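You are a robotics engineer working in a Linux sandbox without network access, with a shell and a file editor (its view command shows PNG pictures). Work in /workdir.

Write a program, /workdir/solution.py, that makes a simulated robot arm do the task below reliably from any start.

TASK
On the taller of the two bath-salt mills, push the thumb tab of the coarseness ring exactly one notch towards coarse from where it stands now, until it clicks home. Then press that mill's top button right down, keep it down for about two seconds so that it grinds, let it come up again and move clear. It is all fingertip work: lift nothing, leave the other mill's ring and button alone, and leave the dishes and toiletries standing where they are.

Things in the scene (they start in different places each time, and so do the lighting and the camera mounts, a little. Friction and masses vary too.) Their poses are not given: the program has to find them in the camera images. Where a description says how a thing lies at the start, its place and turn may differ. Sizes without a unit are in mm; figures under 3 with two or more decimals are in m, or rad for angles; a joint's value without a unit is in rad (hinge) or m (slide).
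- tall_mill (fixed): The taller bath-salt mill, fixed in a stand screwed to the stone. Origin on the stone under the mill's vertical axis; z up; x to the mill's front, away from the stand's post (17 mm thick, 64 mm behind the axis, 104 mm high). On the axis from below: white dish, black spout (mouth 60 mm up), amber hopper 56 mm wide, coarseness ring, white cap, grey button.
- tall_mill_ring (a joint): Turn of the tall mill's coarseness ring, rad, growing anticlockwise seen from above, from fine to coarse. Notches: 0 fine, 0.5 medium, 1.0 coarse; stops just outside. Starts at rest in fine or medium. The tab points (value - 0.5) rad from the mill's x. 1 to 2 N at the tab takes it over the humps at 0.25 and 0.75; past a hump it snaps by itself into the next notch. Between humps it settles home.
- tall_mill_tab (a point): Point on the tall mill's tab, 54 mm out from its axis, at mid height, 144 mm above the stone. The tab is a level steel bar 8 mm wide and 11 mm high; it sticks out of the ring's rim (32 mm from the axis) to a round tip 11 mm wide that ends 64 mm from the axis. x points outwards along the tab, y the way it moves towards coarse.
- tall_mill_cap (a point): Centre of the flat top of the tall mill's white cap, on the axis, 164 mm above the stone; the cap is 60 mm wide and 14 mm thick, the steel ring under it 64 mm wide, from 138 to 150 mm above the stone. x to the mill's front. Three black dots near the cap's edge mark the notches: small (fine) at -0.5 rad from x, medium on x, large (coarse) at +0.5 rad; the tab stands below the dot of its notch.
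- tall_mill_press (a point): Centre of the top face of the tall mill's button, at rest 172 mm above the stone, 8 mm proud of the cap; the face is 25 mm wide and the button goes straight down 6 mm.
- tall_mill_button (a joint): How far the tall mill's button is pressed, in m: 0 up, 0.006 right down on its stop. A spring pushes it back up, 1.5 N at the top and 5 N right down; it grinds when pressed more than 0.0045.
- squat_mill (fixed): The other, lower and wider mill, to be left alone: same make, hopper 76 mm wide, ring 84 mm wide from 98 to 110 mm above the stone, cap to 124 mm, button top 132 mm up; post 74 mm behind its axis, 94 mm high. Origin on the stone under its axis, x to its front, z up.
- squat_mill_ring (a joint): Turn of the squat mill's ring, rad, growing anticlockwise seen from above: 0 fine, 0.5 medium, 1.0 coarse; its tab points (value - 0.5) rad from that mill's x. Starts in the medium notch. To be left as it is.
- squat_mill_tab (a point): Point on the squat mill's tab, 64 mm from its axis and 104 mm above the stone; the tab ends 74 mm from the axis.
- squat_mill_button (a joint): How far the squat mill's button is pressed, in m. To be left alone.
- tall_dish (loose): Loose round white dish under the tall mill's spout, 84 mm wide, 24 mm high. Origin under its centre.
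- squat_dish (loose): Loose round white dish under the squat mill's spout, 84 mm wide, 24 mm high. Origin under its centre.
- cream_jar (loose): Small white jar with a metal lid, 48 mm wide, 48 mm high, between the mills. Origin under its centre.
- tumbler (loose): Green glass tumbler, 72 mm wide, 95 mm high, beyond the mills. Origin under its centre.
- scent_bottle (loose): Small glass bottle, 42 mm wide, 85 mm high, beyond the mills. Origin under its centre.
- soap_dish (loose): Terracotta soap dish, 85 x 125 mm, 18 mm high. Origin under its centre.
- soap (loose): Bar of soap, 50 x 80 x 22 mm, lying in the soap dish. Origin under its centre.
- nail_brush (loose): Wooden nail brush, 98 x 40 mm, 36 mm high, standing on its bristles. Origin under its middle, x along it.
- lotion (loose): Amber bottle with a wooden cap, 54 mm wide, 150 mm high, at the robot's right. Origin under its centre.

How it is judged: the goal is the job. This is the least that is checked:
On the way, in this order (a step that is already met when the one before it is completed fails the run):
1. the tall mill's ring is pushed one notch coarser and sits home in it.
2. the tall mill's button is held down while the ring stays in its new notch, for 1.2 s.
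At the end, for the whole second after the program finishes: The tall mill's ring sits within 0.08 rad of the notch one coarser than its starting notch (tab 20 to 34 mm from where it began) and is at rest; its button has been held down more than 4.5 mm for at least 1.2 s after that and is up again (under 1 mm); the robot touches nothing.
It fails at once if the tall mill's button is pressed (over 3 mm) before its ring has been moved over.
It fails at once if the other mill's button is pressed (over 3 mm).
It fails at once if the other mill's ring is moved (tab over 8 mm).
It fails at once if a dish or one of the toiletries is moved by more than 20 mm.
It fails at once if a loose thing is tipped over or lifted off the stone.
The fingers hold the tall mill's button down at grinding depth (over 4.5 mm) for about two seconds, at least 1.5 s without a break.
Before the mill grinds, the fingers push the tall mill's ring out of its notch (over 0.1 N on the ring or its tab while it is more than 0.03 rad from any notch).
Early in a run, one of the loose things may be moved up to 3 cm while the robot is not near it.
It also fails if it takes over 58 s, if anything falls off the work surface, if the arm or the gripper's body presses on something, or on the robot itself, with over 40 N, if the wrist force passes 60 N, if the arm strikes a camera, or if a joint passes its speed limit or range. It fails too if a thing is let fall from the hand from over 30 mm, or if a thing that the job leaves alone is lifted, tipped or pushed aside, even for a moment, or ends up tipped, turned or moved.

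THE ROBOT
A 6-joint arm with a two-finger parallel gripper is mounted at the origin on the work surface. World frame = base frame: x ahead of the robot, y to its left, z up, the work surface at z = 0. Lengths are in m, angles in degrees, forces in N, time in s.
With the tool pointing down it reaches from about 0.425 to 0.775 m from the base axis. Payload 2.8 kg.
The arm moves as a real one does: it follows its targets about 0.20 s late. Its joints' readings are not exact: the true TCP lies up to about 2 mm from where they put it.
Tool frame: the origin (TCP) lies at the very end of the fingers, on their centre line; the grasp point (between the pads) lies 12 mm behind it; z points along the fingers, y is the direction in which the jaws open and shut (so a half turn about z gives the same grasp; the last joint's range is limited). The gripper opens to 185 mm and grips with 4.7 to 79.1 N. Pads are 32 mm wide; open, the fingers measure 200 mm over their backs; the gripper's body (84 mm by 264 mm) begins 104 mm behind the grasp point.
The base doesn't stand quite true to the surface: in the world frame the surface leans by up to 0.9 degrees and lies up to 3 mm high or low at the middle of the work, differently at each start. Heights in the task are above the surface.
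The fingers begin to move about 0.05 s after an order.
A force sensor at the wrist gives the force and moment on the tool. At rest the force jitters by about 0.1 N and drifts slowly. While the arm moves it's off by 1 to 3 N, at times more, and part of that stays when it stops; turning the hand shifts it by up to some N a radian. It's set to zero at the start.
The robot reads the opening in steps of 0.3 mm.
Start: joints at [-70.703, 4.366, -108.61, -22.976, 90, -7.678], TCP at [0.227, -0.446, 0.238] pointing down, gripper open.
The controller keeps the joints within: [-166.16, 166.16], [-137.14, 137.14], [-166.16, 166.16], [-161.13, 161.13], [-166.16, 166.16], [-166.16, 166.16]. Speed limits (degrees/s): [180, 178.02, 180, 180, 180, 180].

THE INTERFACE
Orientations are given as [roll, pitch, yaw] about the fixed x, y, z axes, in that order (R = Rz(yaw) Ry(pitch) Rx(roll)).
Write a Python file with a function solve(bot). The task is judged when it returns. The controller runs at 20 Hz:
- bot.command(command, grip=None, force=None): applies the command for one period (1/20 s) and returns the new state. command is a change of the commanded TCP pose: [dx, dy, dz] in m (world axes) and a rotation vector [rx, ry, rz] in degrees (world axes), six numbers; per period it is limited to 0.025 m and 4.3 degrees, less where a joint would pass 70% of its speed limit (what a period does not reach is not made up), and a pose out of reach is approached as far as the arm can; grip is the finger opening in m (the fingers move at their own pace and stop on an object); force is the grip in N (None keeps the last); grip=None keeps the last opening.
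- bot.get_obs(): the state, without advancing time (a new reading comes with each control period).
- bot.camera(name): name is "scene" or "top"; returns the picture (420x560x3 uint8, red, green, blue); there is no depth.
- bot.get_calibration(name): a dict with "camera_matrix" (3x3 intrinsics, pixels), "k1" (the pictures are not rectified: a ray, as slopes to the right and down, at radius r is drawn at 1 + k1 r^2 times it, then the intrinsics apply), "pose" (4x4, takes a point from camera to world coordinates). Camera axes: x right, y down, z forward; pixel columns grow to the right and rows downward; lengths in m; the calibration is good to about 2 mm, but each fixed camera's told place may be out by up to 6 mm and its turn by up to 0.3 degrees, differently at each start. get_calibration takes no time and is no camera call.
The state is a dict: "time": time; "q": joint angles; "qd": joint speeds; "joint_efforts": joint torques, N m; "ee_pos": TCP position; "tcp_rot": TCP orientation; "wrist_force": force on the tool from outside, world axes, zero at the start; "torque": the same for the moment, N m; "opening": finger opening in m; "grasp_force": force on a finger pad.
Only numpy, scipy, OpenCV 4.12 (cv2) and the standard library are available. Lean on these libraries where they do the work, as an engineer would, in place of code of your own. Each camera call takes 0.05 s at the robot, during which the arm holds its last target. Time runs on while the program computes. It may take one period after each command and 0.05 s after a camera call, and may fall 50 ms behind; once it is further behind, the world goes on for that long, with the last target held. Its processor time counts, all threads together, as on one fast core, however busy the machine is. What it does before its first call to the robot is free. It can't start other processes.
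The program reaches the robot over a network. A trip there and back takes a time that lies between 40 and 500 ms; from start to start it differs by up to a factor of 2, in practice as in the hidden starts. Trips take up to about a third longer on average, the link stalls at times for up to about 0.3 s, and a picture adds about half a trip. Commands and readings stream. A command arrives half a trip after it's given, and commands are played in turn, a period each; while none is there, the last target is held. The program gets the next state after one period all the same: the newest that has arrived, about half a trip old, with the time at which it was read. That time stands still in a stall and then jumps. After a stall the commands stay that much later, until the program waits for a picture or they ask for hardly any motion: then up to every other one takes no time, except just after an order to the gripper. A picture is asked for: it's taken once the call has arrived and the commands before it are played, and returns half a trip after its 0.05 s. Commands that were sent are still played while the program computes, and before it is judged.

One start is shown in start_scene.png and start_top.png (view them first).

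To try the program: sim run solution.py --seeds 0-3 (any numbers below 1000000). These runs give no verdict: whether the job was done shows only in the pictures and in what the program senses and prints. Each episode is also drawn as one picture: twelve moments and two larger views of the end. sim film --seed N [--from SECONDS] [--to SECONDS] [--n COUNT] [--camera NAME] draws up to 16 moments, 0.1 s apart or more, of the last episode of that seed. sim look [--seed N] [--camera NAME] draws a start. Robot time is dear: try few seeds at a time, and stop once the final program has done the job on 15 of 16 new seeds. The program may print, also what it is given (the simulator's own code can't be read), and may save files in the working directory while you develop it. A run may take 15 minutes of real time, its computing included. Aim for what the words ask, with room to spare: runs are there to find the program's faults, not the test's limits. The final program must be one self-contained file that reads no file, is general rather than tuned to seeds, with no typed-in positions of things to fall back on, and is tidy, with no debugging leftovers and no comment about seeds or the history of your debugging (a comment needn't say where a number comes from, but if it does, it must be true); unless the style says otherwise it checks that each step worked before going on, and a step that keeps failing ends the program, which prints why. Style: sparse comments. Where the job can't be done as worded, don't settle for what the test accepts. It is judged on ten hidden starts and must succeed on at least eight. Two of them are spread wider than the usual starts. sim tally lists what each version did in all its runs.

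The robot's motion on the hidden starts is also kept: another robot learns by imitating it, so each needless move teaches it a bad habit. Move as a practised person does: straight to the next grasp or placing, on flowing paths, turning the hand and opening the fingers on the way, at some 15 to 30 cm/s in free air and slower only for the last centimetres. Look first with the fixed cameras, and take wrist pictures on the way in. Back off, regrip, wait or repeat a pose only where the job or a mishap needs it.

View /workdir/start_scene.png

View /workdir/start_top.png

```bash
cd /workdir; ls -la; sim --help; sim run --help; sim look --help; sim film --help; nproc; python3 -V
```

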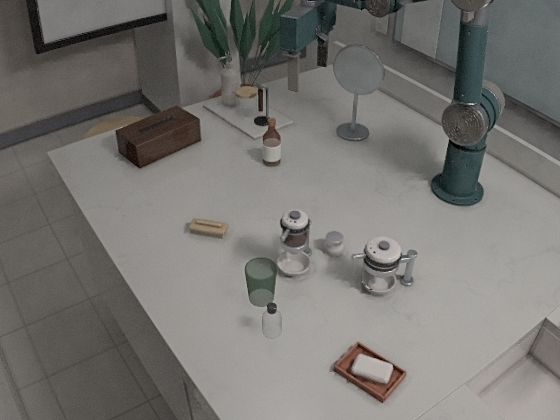

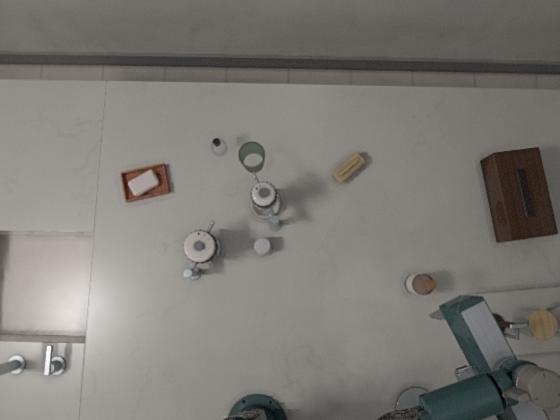

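```text
total 580
drwxr-xr-x  3 agent agent   4096 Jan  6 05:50 .
drwxr-xr-x 23 root  root    4096 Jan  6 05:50 ..
drwxr-xr-x  2 agent agent   4096 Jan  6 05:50 pics
-rw-r--r--  1 agent agent 314033 Jan  1  1970 start_scene.png
-rw-r--r--  1 agent agent 266006 Jan  1  1970 start_top.png
usage: sim [-h] {run,look,film,tally} ...

positional arguments:
  {run,look,film,tally}

options:
  -h, --help            show this help message and exit
usage: sim run [-h] [--seeds SEEDS] [--film] program

positional arguments:
  program

options:
  -h, --help     show this help message and exit
  --seeds SEEDS
  --film
usage: sim look [-h] [--seed SEED] [--camera CAMERA]

options:
  -h, --help       show this help message and exit
  --seed SEED
  --camera CAMERA
usage: sim film [-h] [--seed SEED] [--from START] [--to STOP] [--n N]
                [--camera CAMERA]

options:
  -h, --help       show this help message and exit
  --seed SEED
  --from START
  --to STOP
  --n N
  --camera CAMERA
4
Python 3.13.15
```

```bash
cd /workdir; mkdir -p data; cat > grab.py <<'E'
import numpy as np, pickle, time, os
def solve(bot):
    o=bot.get_obs(); print(o)
    d={'obs':o}
    for n in ('scene','top'):
        d[n]=[bot.camera(n) for _ in range(2)]; d[n+'_cal']=bot.get_calibration(n); print(d[n+'_cal'])
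        print(bot.command([0]*6)['time'])
    k=len(os.listdir('data'))
    pickle.dump(d,open(f'data/g{k:02d}.pkl','wb'))
E
sim run grab.py --seeds 0-1; ls data pics; sim look --seed 2; sim tally
```

```text
seed 0: ran (2.47 s)
  peaks (forces smoothed over 0.04 s; joint_speed as a share of its limit): {'wrist_N': 0.16, 'joint_speed': 0.0}
  printed:
    {'time': 0.0, 'q': array([ -70.70389219,    4.39667768, -108.65655801,  -22.945262  ,
             90.00031119,   -7.68053403]), 'qd': array([ 0.09655735, -0.04241936, -0.18776778, -0.11384136, -0.15533355,
            0.00831176]), 'joint_efforts': array([-6.44522691e-02, -2.02731491e+01,  2.38248933e+01, -5.44498119e+00,
           -1.28621488e-02,  1.40221354e-02]), 'ee_pos': array([ 0.22665446, -0.44515099,  0.23773418]), 'tcp_rot': array([-1.79985261e+02,  1.06963431e-01, -6.30233447e+01]), 'wrist_force': array([0., 0., 0.]), 'torque': array([-5.37591137e-05, -7.56407904e-04,  4.57559008e-04]), 'grasp_force': 0.0, 'opening': 0.184704}
    {'camera_matrix': array([[568.25694574,   0.        , 286.25693024],
           [  0.        , 568.25694574, 208.20726387],
           [  0.        ,   0.        ,   1.        ]]), 'k1': -0.2381751287742682, 'pose': array([[-0.81043375,  0.37263785, -0.4520378 ,  1.18081315],
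           [ 0.58567291,  0.53325119, -0.6104346 ,  0.76695186],
           [ 0.01357866, -0.7594631 , -0.65040866,  1.00776241],
           [ 0.        ,  0.        ,  0.        ,  1.        ]])}
    0.4667
    {'camera_matrix': array([[454.75151325,   0.        , 282.17477644],
           [  0.        , 454.75151325, 207.1973804 ],
           [  0.        ,   0.        ,   1.        ]]), 'k1': -0.015516193605141728, 'pose': array([[-0.00731462, -0.98754312,  0.15717851,  0.39781478],
           [-0.99995218,  0.0082438 ,  0.0052605 , -0.09388894],
           [-0.00649072, -0.15713252, -0.9875562 ,  1.25170209],
           [ 0.        ,  0.        ,  0.        ,  1.        ]])}
    1.0167
seed 1: ran (2.26 s)
  peaks (forces smoothed over 0.04 s; joint_speed as a share of its limit): {'wrist_N': 0.02, 'joint_speed': 0.0}
  printed:
    {'time': 0.0, 'q': array([ -70.70325442,    4.39790159, -108.65887256,  -22.94673284,
             90.00025447,   -7.67697503]), 'qd': array([-0.03903484,  0.03447297, -0.14504503,  0.0177633 ,  0.19134985,
            0.13935563]), 'joint_efforts': array([  0.26933229, -27.5699449 ,  18.12575224,  -5.43168149,
             0.05221636,   0.03288706]), 'ee_pos': array([ 0.22665616, -0.44514   ,  0.23771017]), 'tcp_rot': array([-1.79985048e+02,  1.09021009e-01, -6.30262654e+01]), 'wrist_force': array([0., 0., 0.]), 'torque': array([0.0087672 , 0.00584446, 0.00330358]), 'grasp_force': 0.0, 'opening': 0.184704}
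    {'camera_matrix': array([[568.25694574,   0.        , 286.25693024],
           [  0.        , 568.25694574, 208.20726387],
           [  0.        ,   0.        ,   1.        ]]), 'k1': -0.2381751287742682, 'pose': array([[-0.79974154,  0.37122392, -0.47181169,  1.19520142],
           [ 0.60014324,  0.51470181, -0.61229906,  0.75470711],
           [ 0.01554227, -0.77283559, -0.63441594,  0.95129285],
           [ 0.        ,  0.        ,  0.        ,  1.        ]])}
    0.4083
    {'camera_matrix': array([[454.75151325,   0.        , 282.17477644],
           [  0.        , 454.75151325, 207.1973804 ],
           [  0.        ,   0.        ,   1.        ]]), 'k1': -0.015516193605141728, 'pose': array([[-1.99610892e-02, -9.87906570e-01,  1.53760083e-01,
             3.95780154e-01],
           [-9.99796295e-01,  2.01830390e-02, -1.17495660e-04,
            -7.18203131e-02],
           [-2.98727102e-03, -1.53731107e-01, -9.88108204e-01,
             1.27228099e+00],
           [ 0.00000000e+00,  0.00000000e+00,  0.00000000e+00,
             1.00000000e+00]])}
    0.8583
seed 0 drawn, picture: /workdir/pics/film_2_0.png
seed 1 drawn, picture: /workdir/pics/film_2_1.png
2 run
data:
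g00.pkl
g01.pkl

pics:
film_2_0.png
film_2_1.png
picture: /workdir/pics/look_1.png
version 1, grab.py: 2 runs, on seeds 0-1; peak wrist force 0 N, highest fall 0 mm, largest shift of a thing to be left alone 0 mm
The program as it stands hasn't run.
```

```bash
cd /workdir; sed -i 's/; print(o)//; s/; print(d\[n+._cal.\])//' grab.py; sim run grab.py --seeds 2-11 | grep -v drawn | grep -v peaks | tr '\n' ' '; cat > crop.py <<'E'
import numpy as np, pickle, cv2, glob
def proj(c,P):
    T=c['pose'];p=(np.asarray(P)-T[:3,3])@T[:3,:3];x=p[...,:2]/p[...,2:];x=x*(1+c['k1']*(x**2).sum(-1,keepdims=True));K=c['camera_matrix']
    return x*K[0,0]+K[:2,2]
for n in('top','scene'):
    ims=[]
    for f in sorted(glob.glob('data/g*.pkl')):
        d=pickle.load(open(f,'rb'));u=proj(d[n+'_cal'],[.58,0,.1]).astype(int)
        ims.append(cv2.resize(cv2.getRectSubPix(d[n][0],(240,180),(float(u[0]),float(u[1]))),None,fx=2,fy=2,interpolation=cv2.INTER_CUBIC))
    cv2.imwrite(f'm_{n}.png',np.vstack([np.hstack(ims[i:i+4]) for i in range(0,12,4)])[...,::-1])
E
python3 crop.py
```

View /workdir/m_top.png

View /workdir/m_scene.png

View /workdir/pics/film_2_0.png

```text
seed 2: ran (2.23 s)   printed:     0.4417     0.85 seed 3: ran (2.28 s)   printed:     0.4167     0.875 seed 4: ran (2.1 s)   printed:     0.3333     0.7167 seed 5: ran (2.4 s)   printed:     0.55     1.0 seed 6: ran (2.59 s)   printed:     0.4583     0.95 seed 7: ran (2.15 s)   printed:     0.35     0.7583 seed 8: ran (2.43 s)   printed:     0.475     0.9917 seed 9: ran (2.11 s)   printed:     0.35     0.7167 seed 10: ran (2.12 s)   printed:     0.3333     0.7417 seed 11: ran (2.41 s)   printed:     0.45     0.975 10 run
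```

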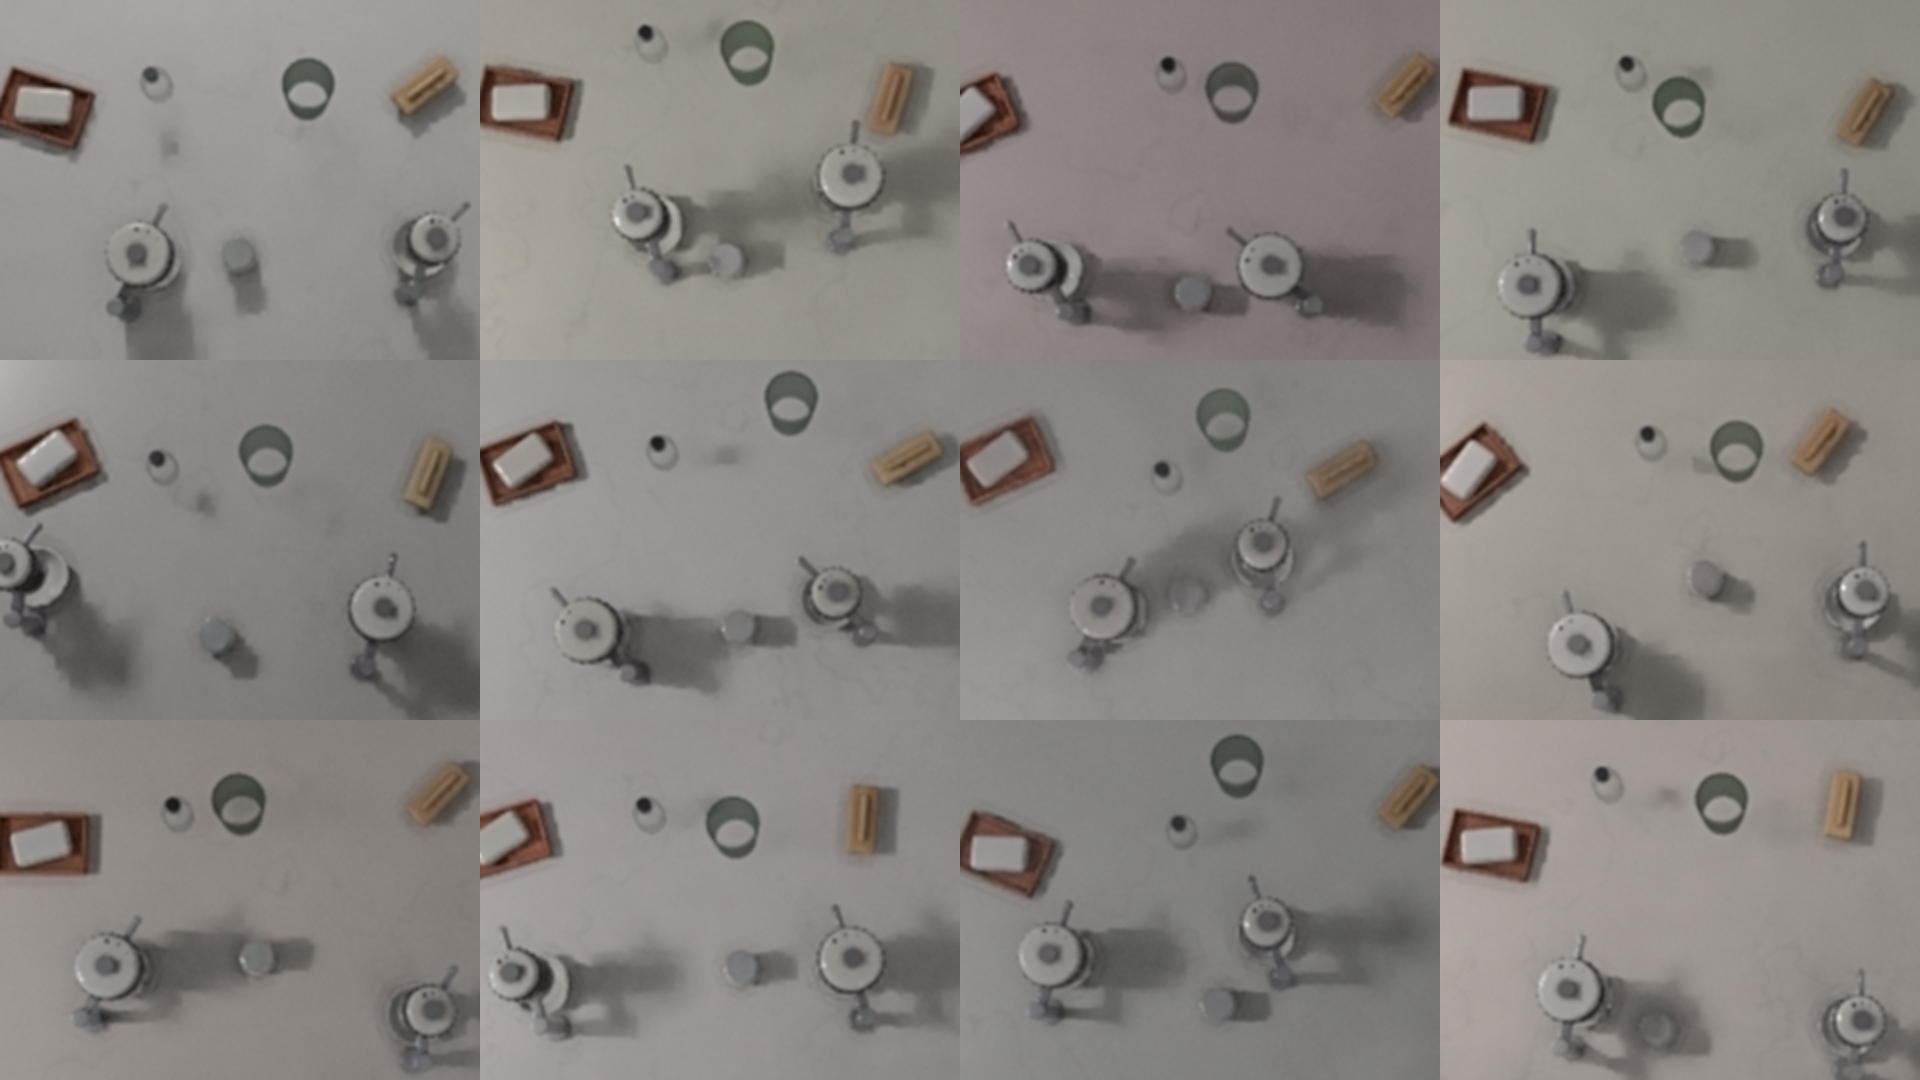

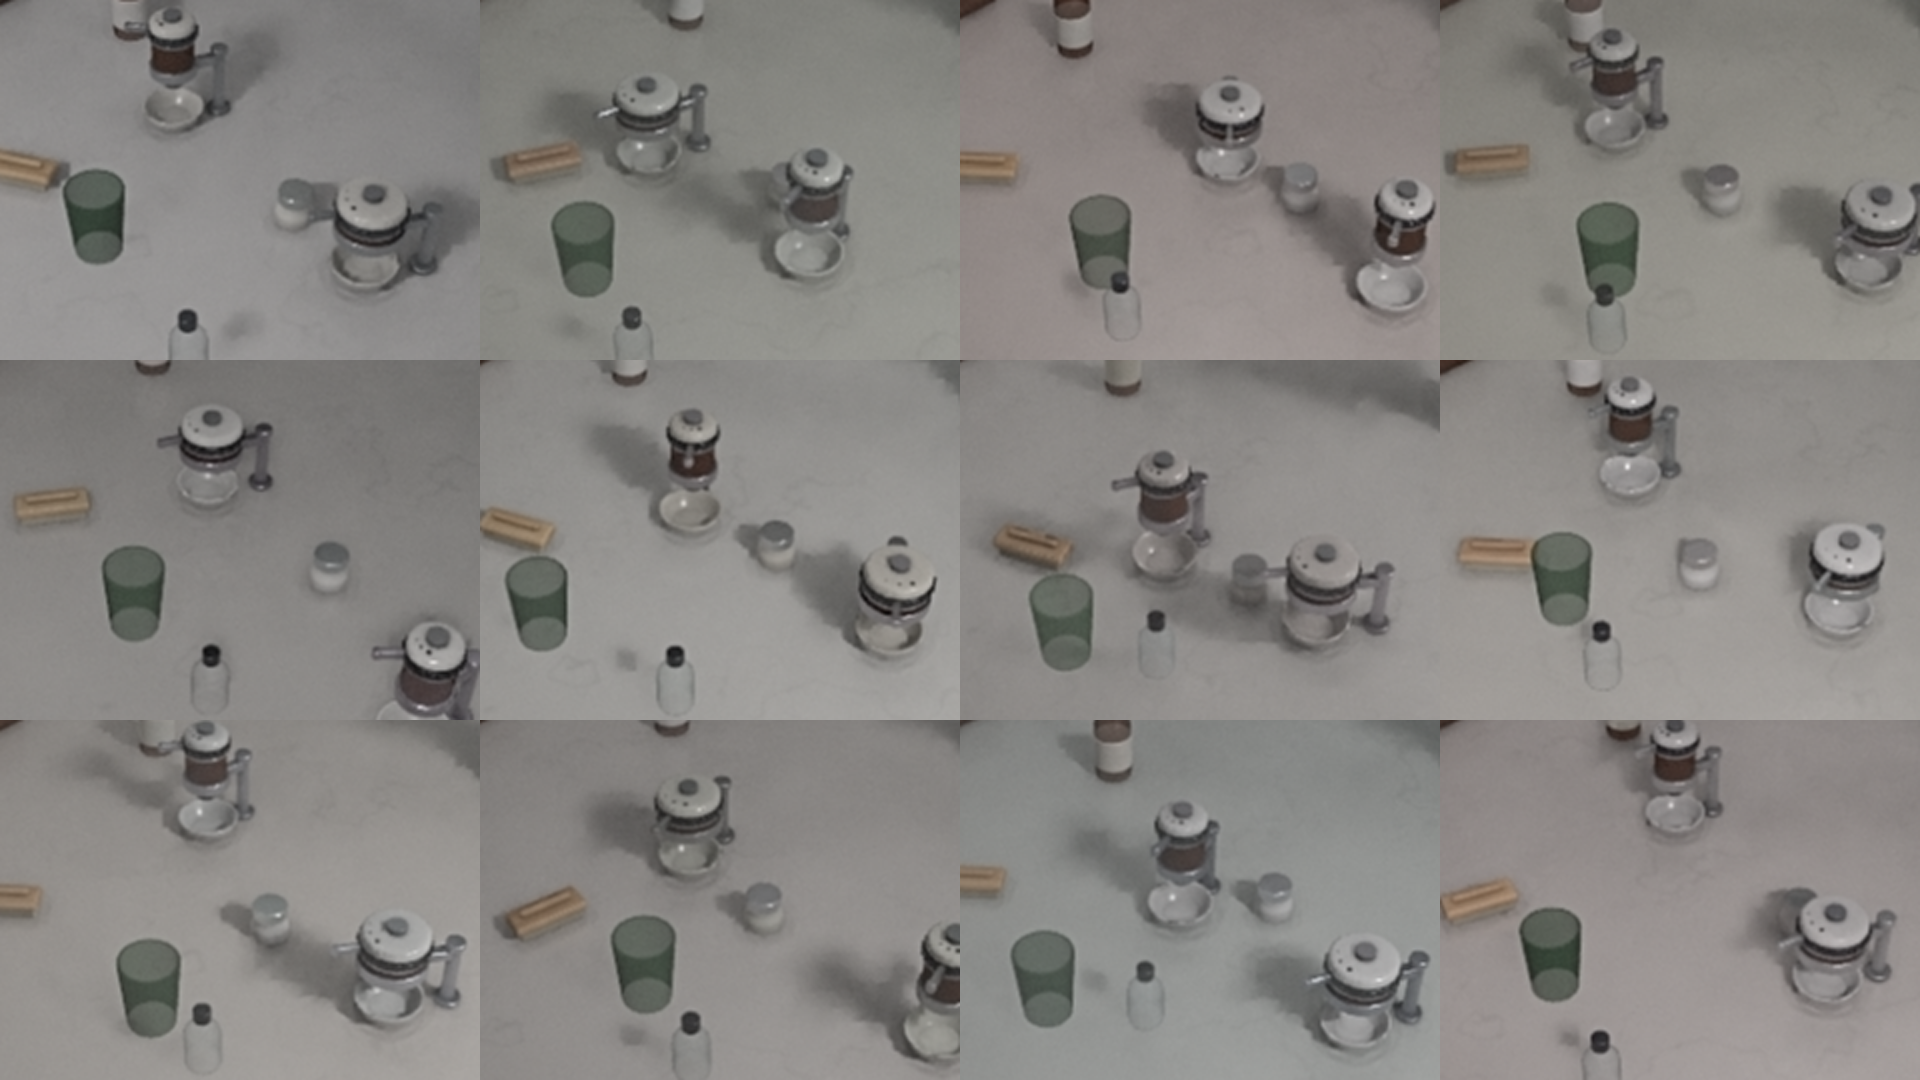

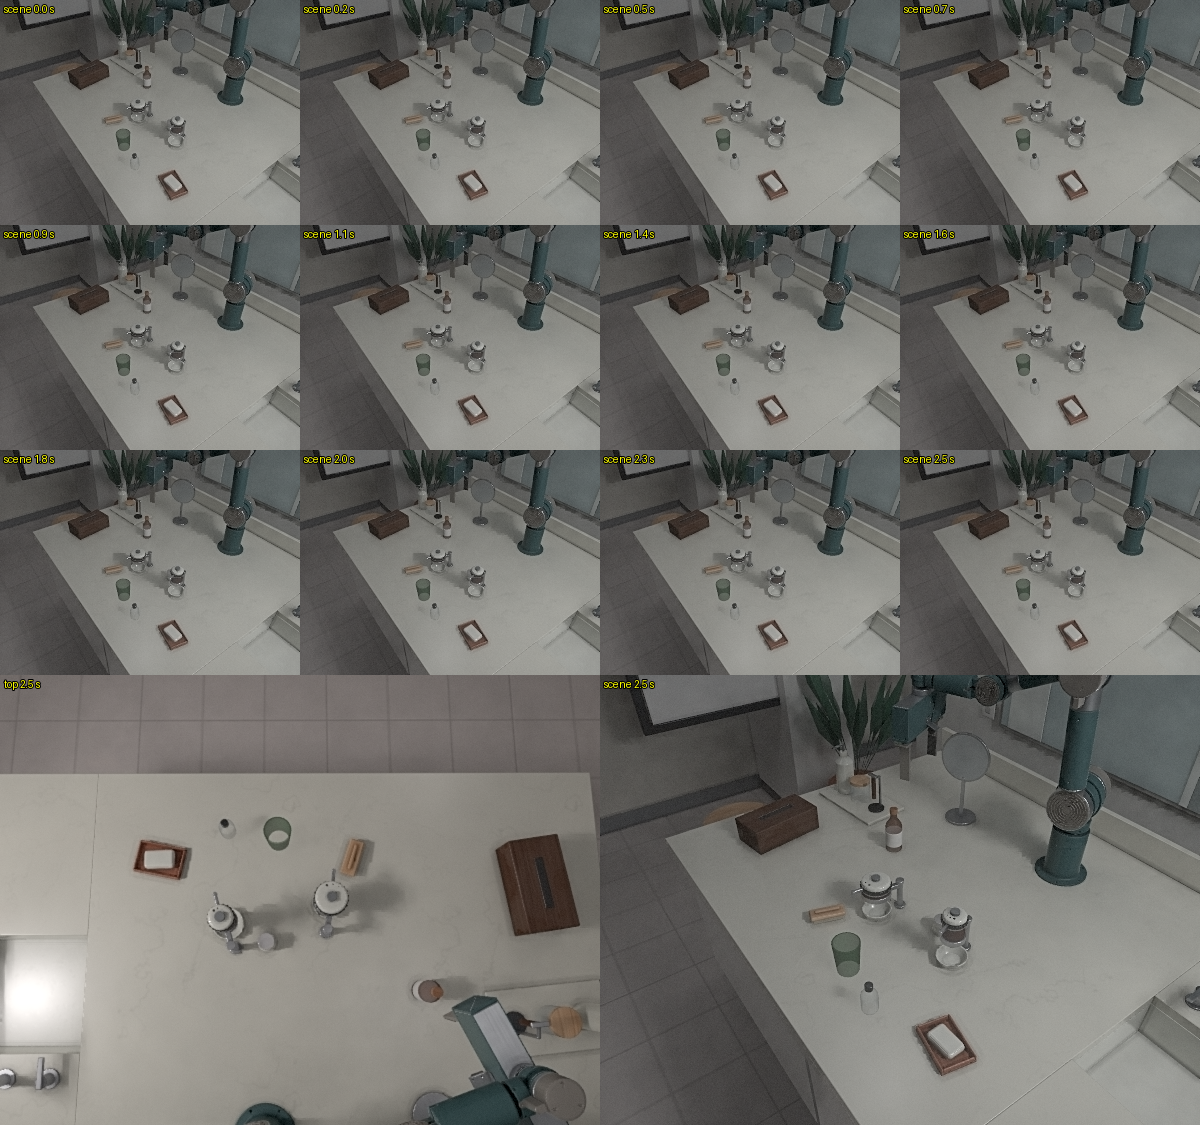

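```bash
cd /workdir; cat > z.py <<'E'
import numpy as np, pickle, cv2, glob
from crop import proj
top=[(435,238),(640,213),(1030,265),(1842,217),(5,565),(835,592),(1262,545),(1864,590),(430,1010),(513,972),(1266,922),(1862,1020)]
sc=[(173,40),(815,180),(1405,210),(1612,60),(435,660),(692,440),(1163,480),(1630,410),(206,750),(950,960),(1182,835),(1675,750)]
for n,L in(('top',top),('scene',sc)):
    ims=[]
    for i,f in enumerate(sorted(glob.glob('data/g*.pkl'))):
        d=pickle.load(open(f,'rb'));u=proj(d[n+'_cal'],[.58,0,.1]).astype(int)
        c=u+(np.array(L[i])-[i%4*480+240,i//4*360+180])/2
        if n=='scene': c[1]+=10
        ims.append(cv2.resize(cv2.getRectSubPix(d[n][0],(80,80),(float(int(c[0]))+.5,float(int(c[1]))+.5)),None,fx=6,fy=6,interpolation=cv2.INTER_CUBIC))
    cv2.imwrite(f'm_{n}.png',cv2.convertScaleAbs(np.vstack([np.hstack(ims[i:i+4]) for i in range(0,12,4)])[...,::-1],alpha=1.35))
d=pickle.load(open('data/g00.pkl','rb'));print((d['top'][0].astype(float)-d['top'][1]).std())
E
python3 z.py
```

View /workdir/m_top.png

View /workdir/m_scene.png

```text
2.0909453627130334
```

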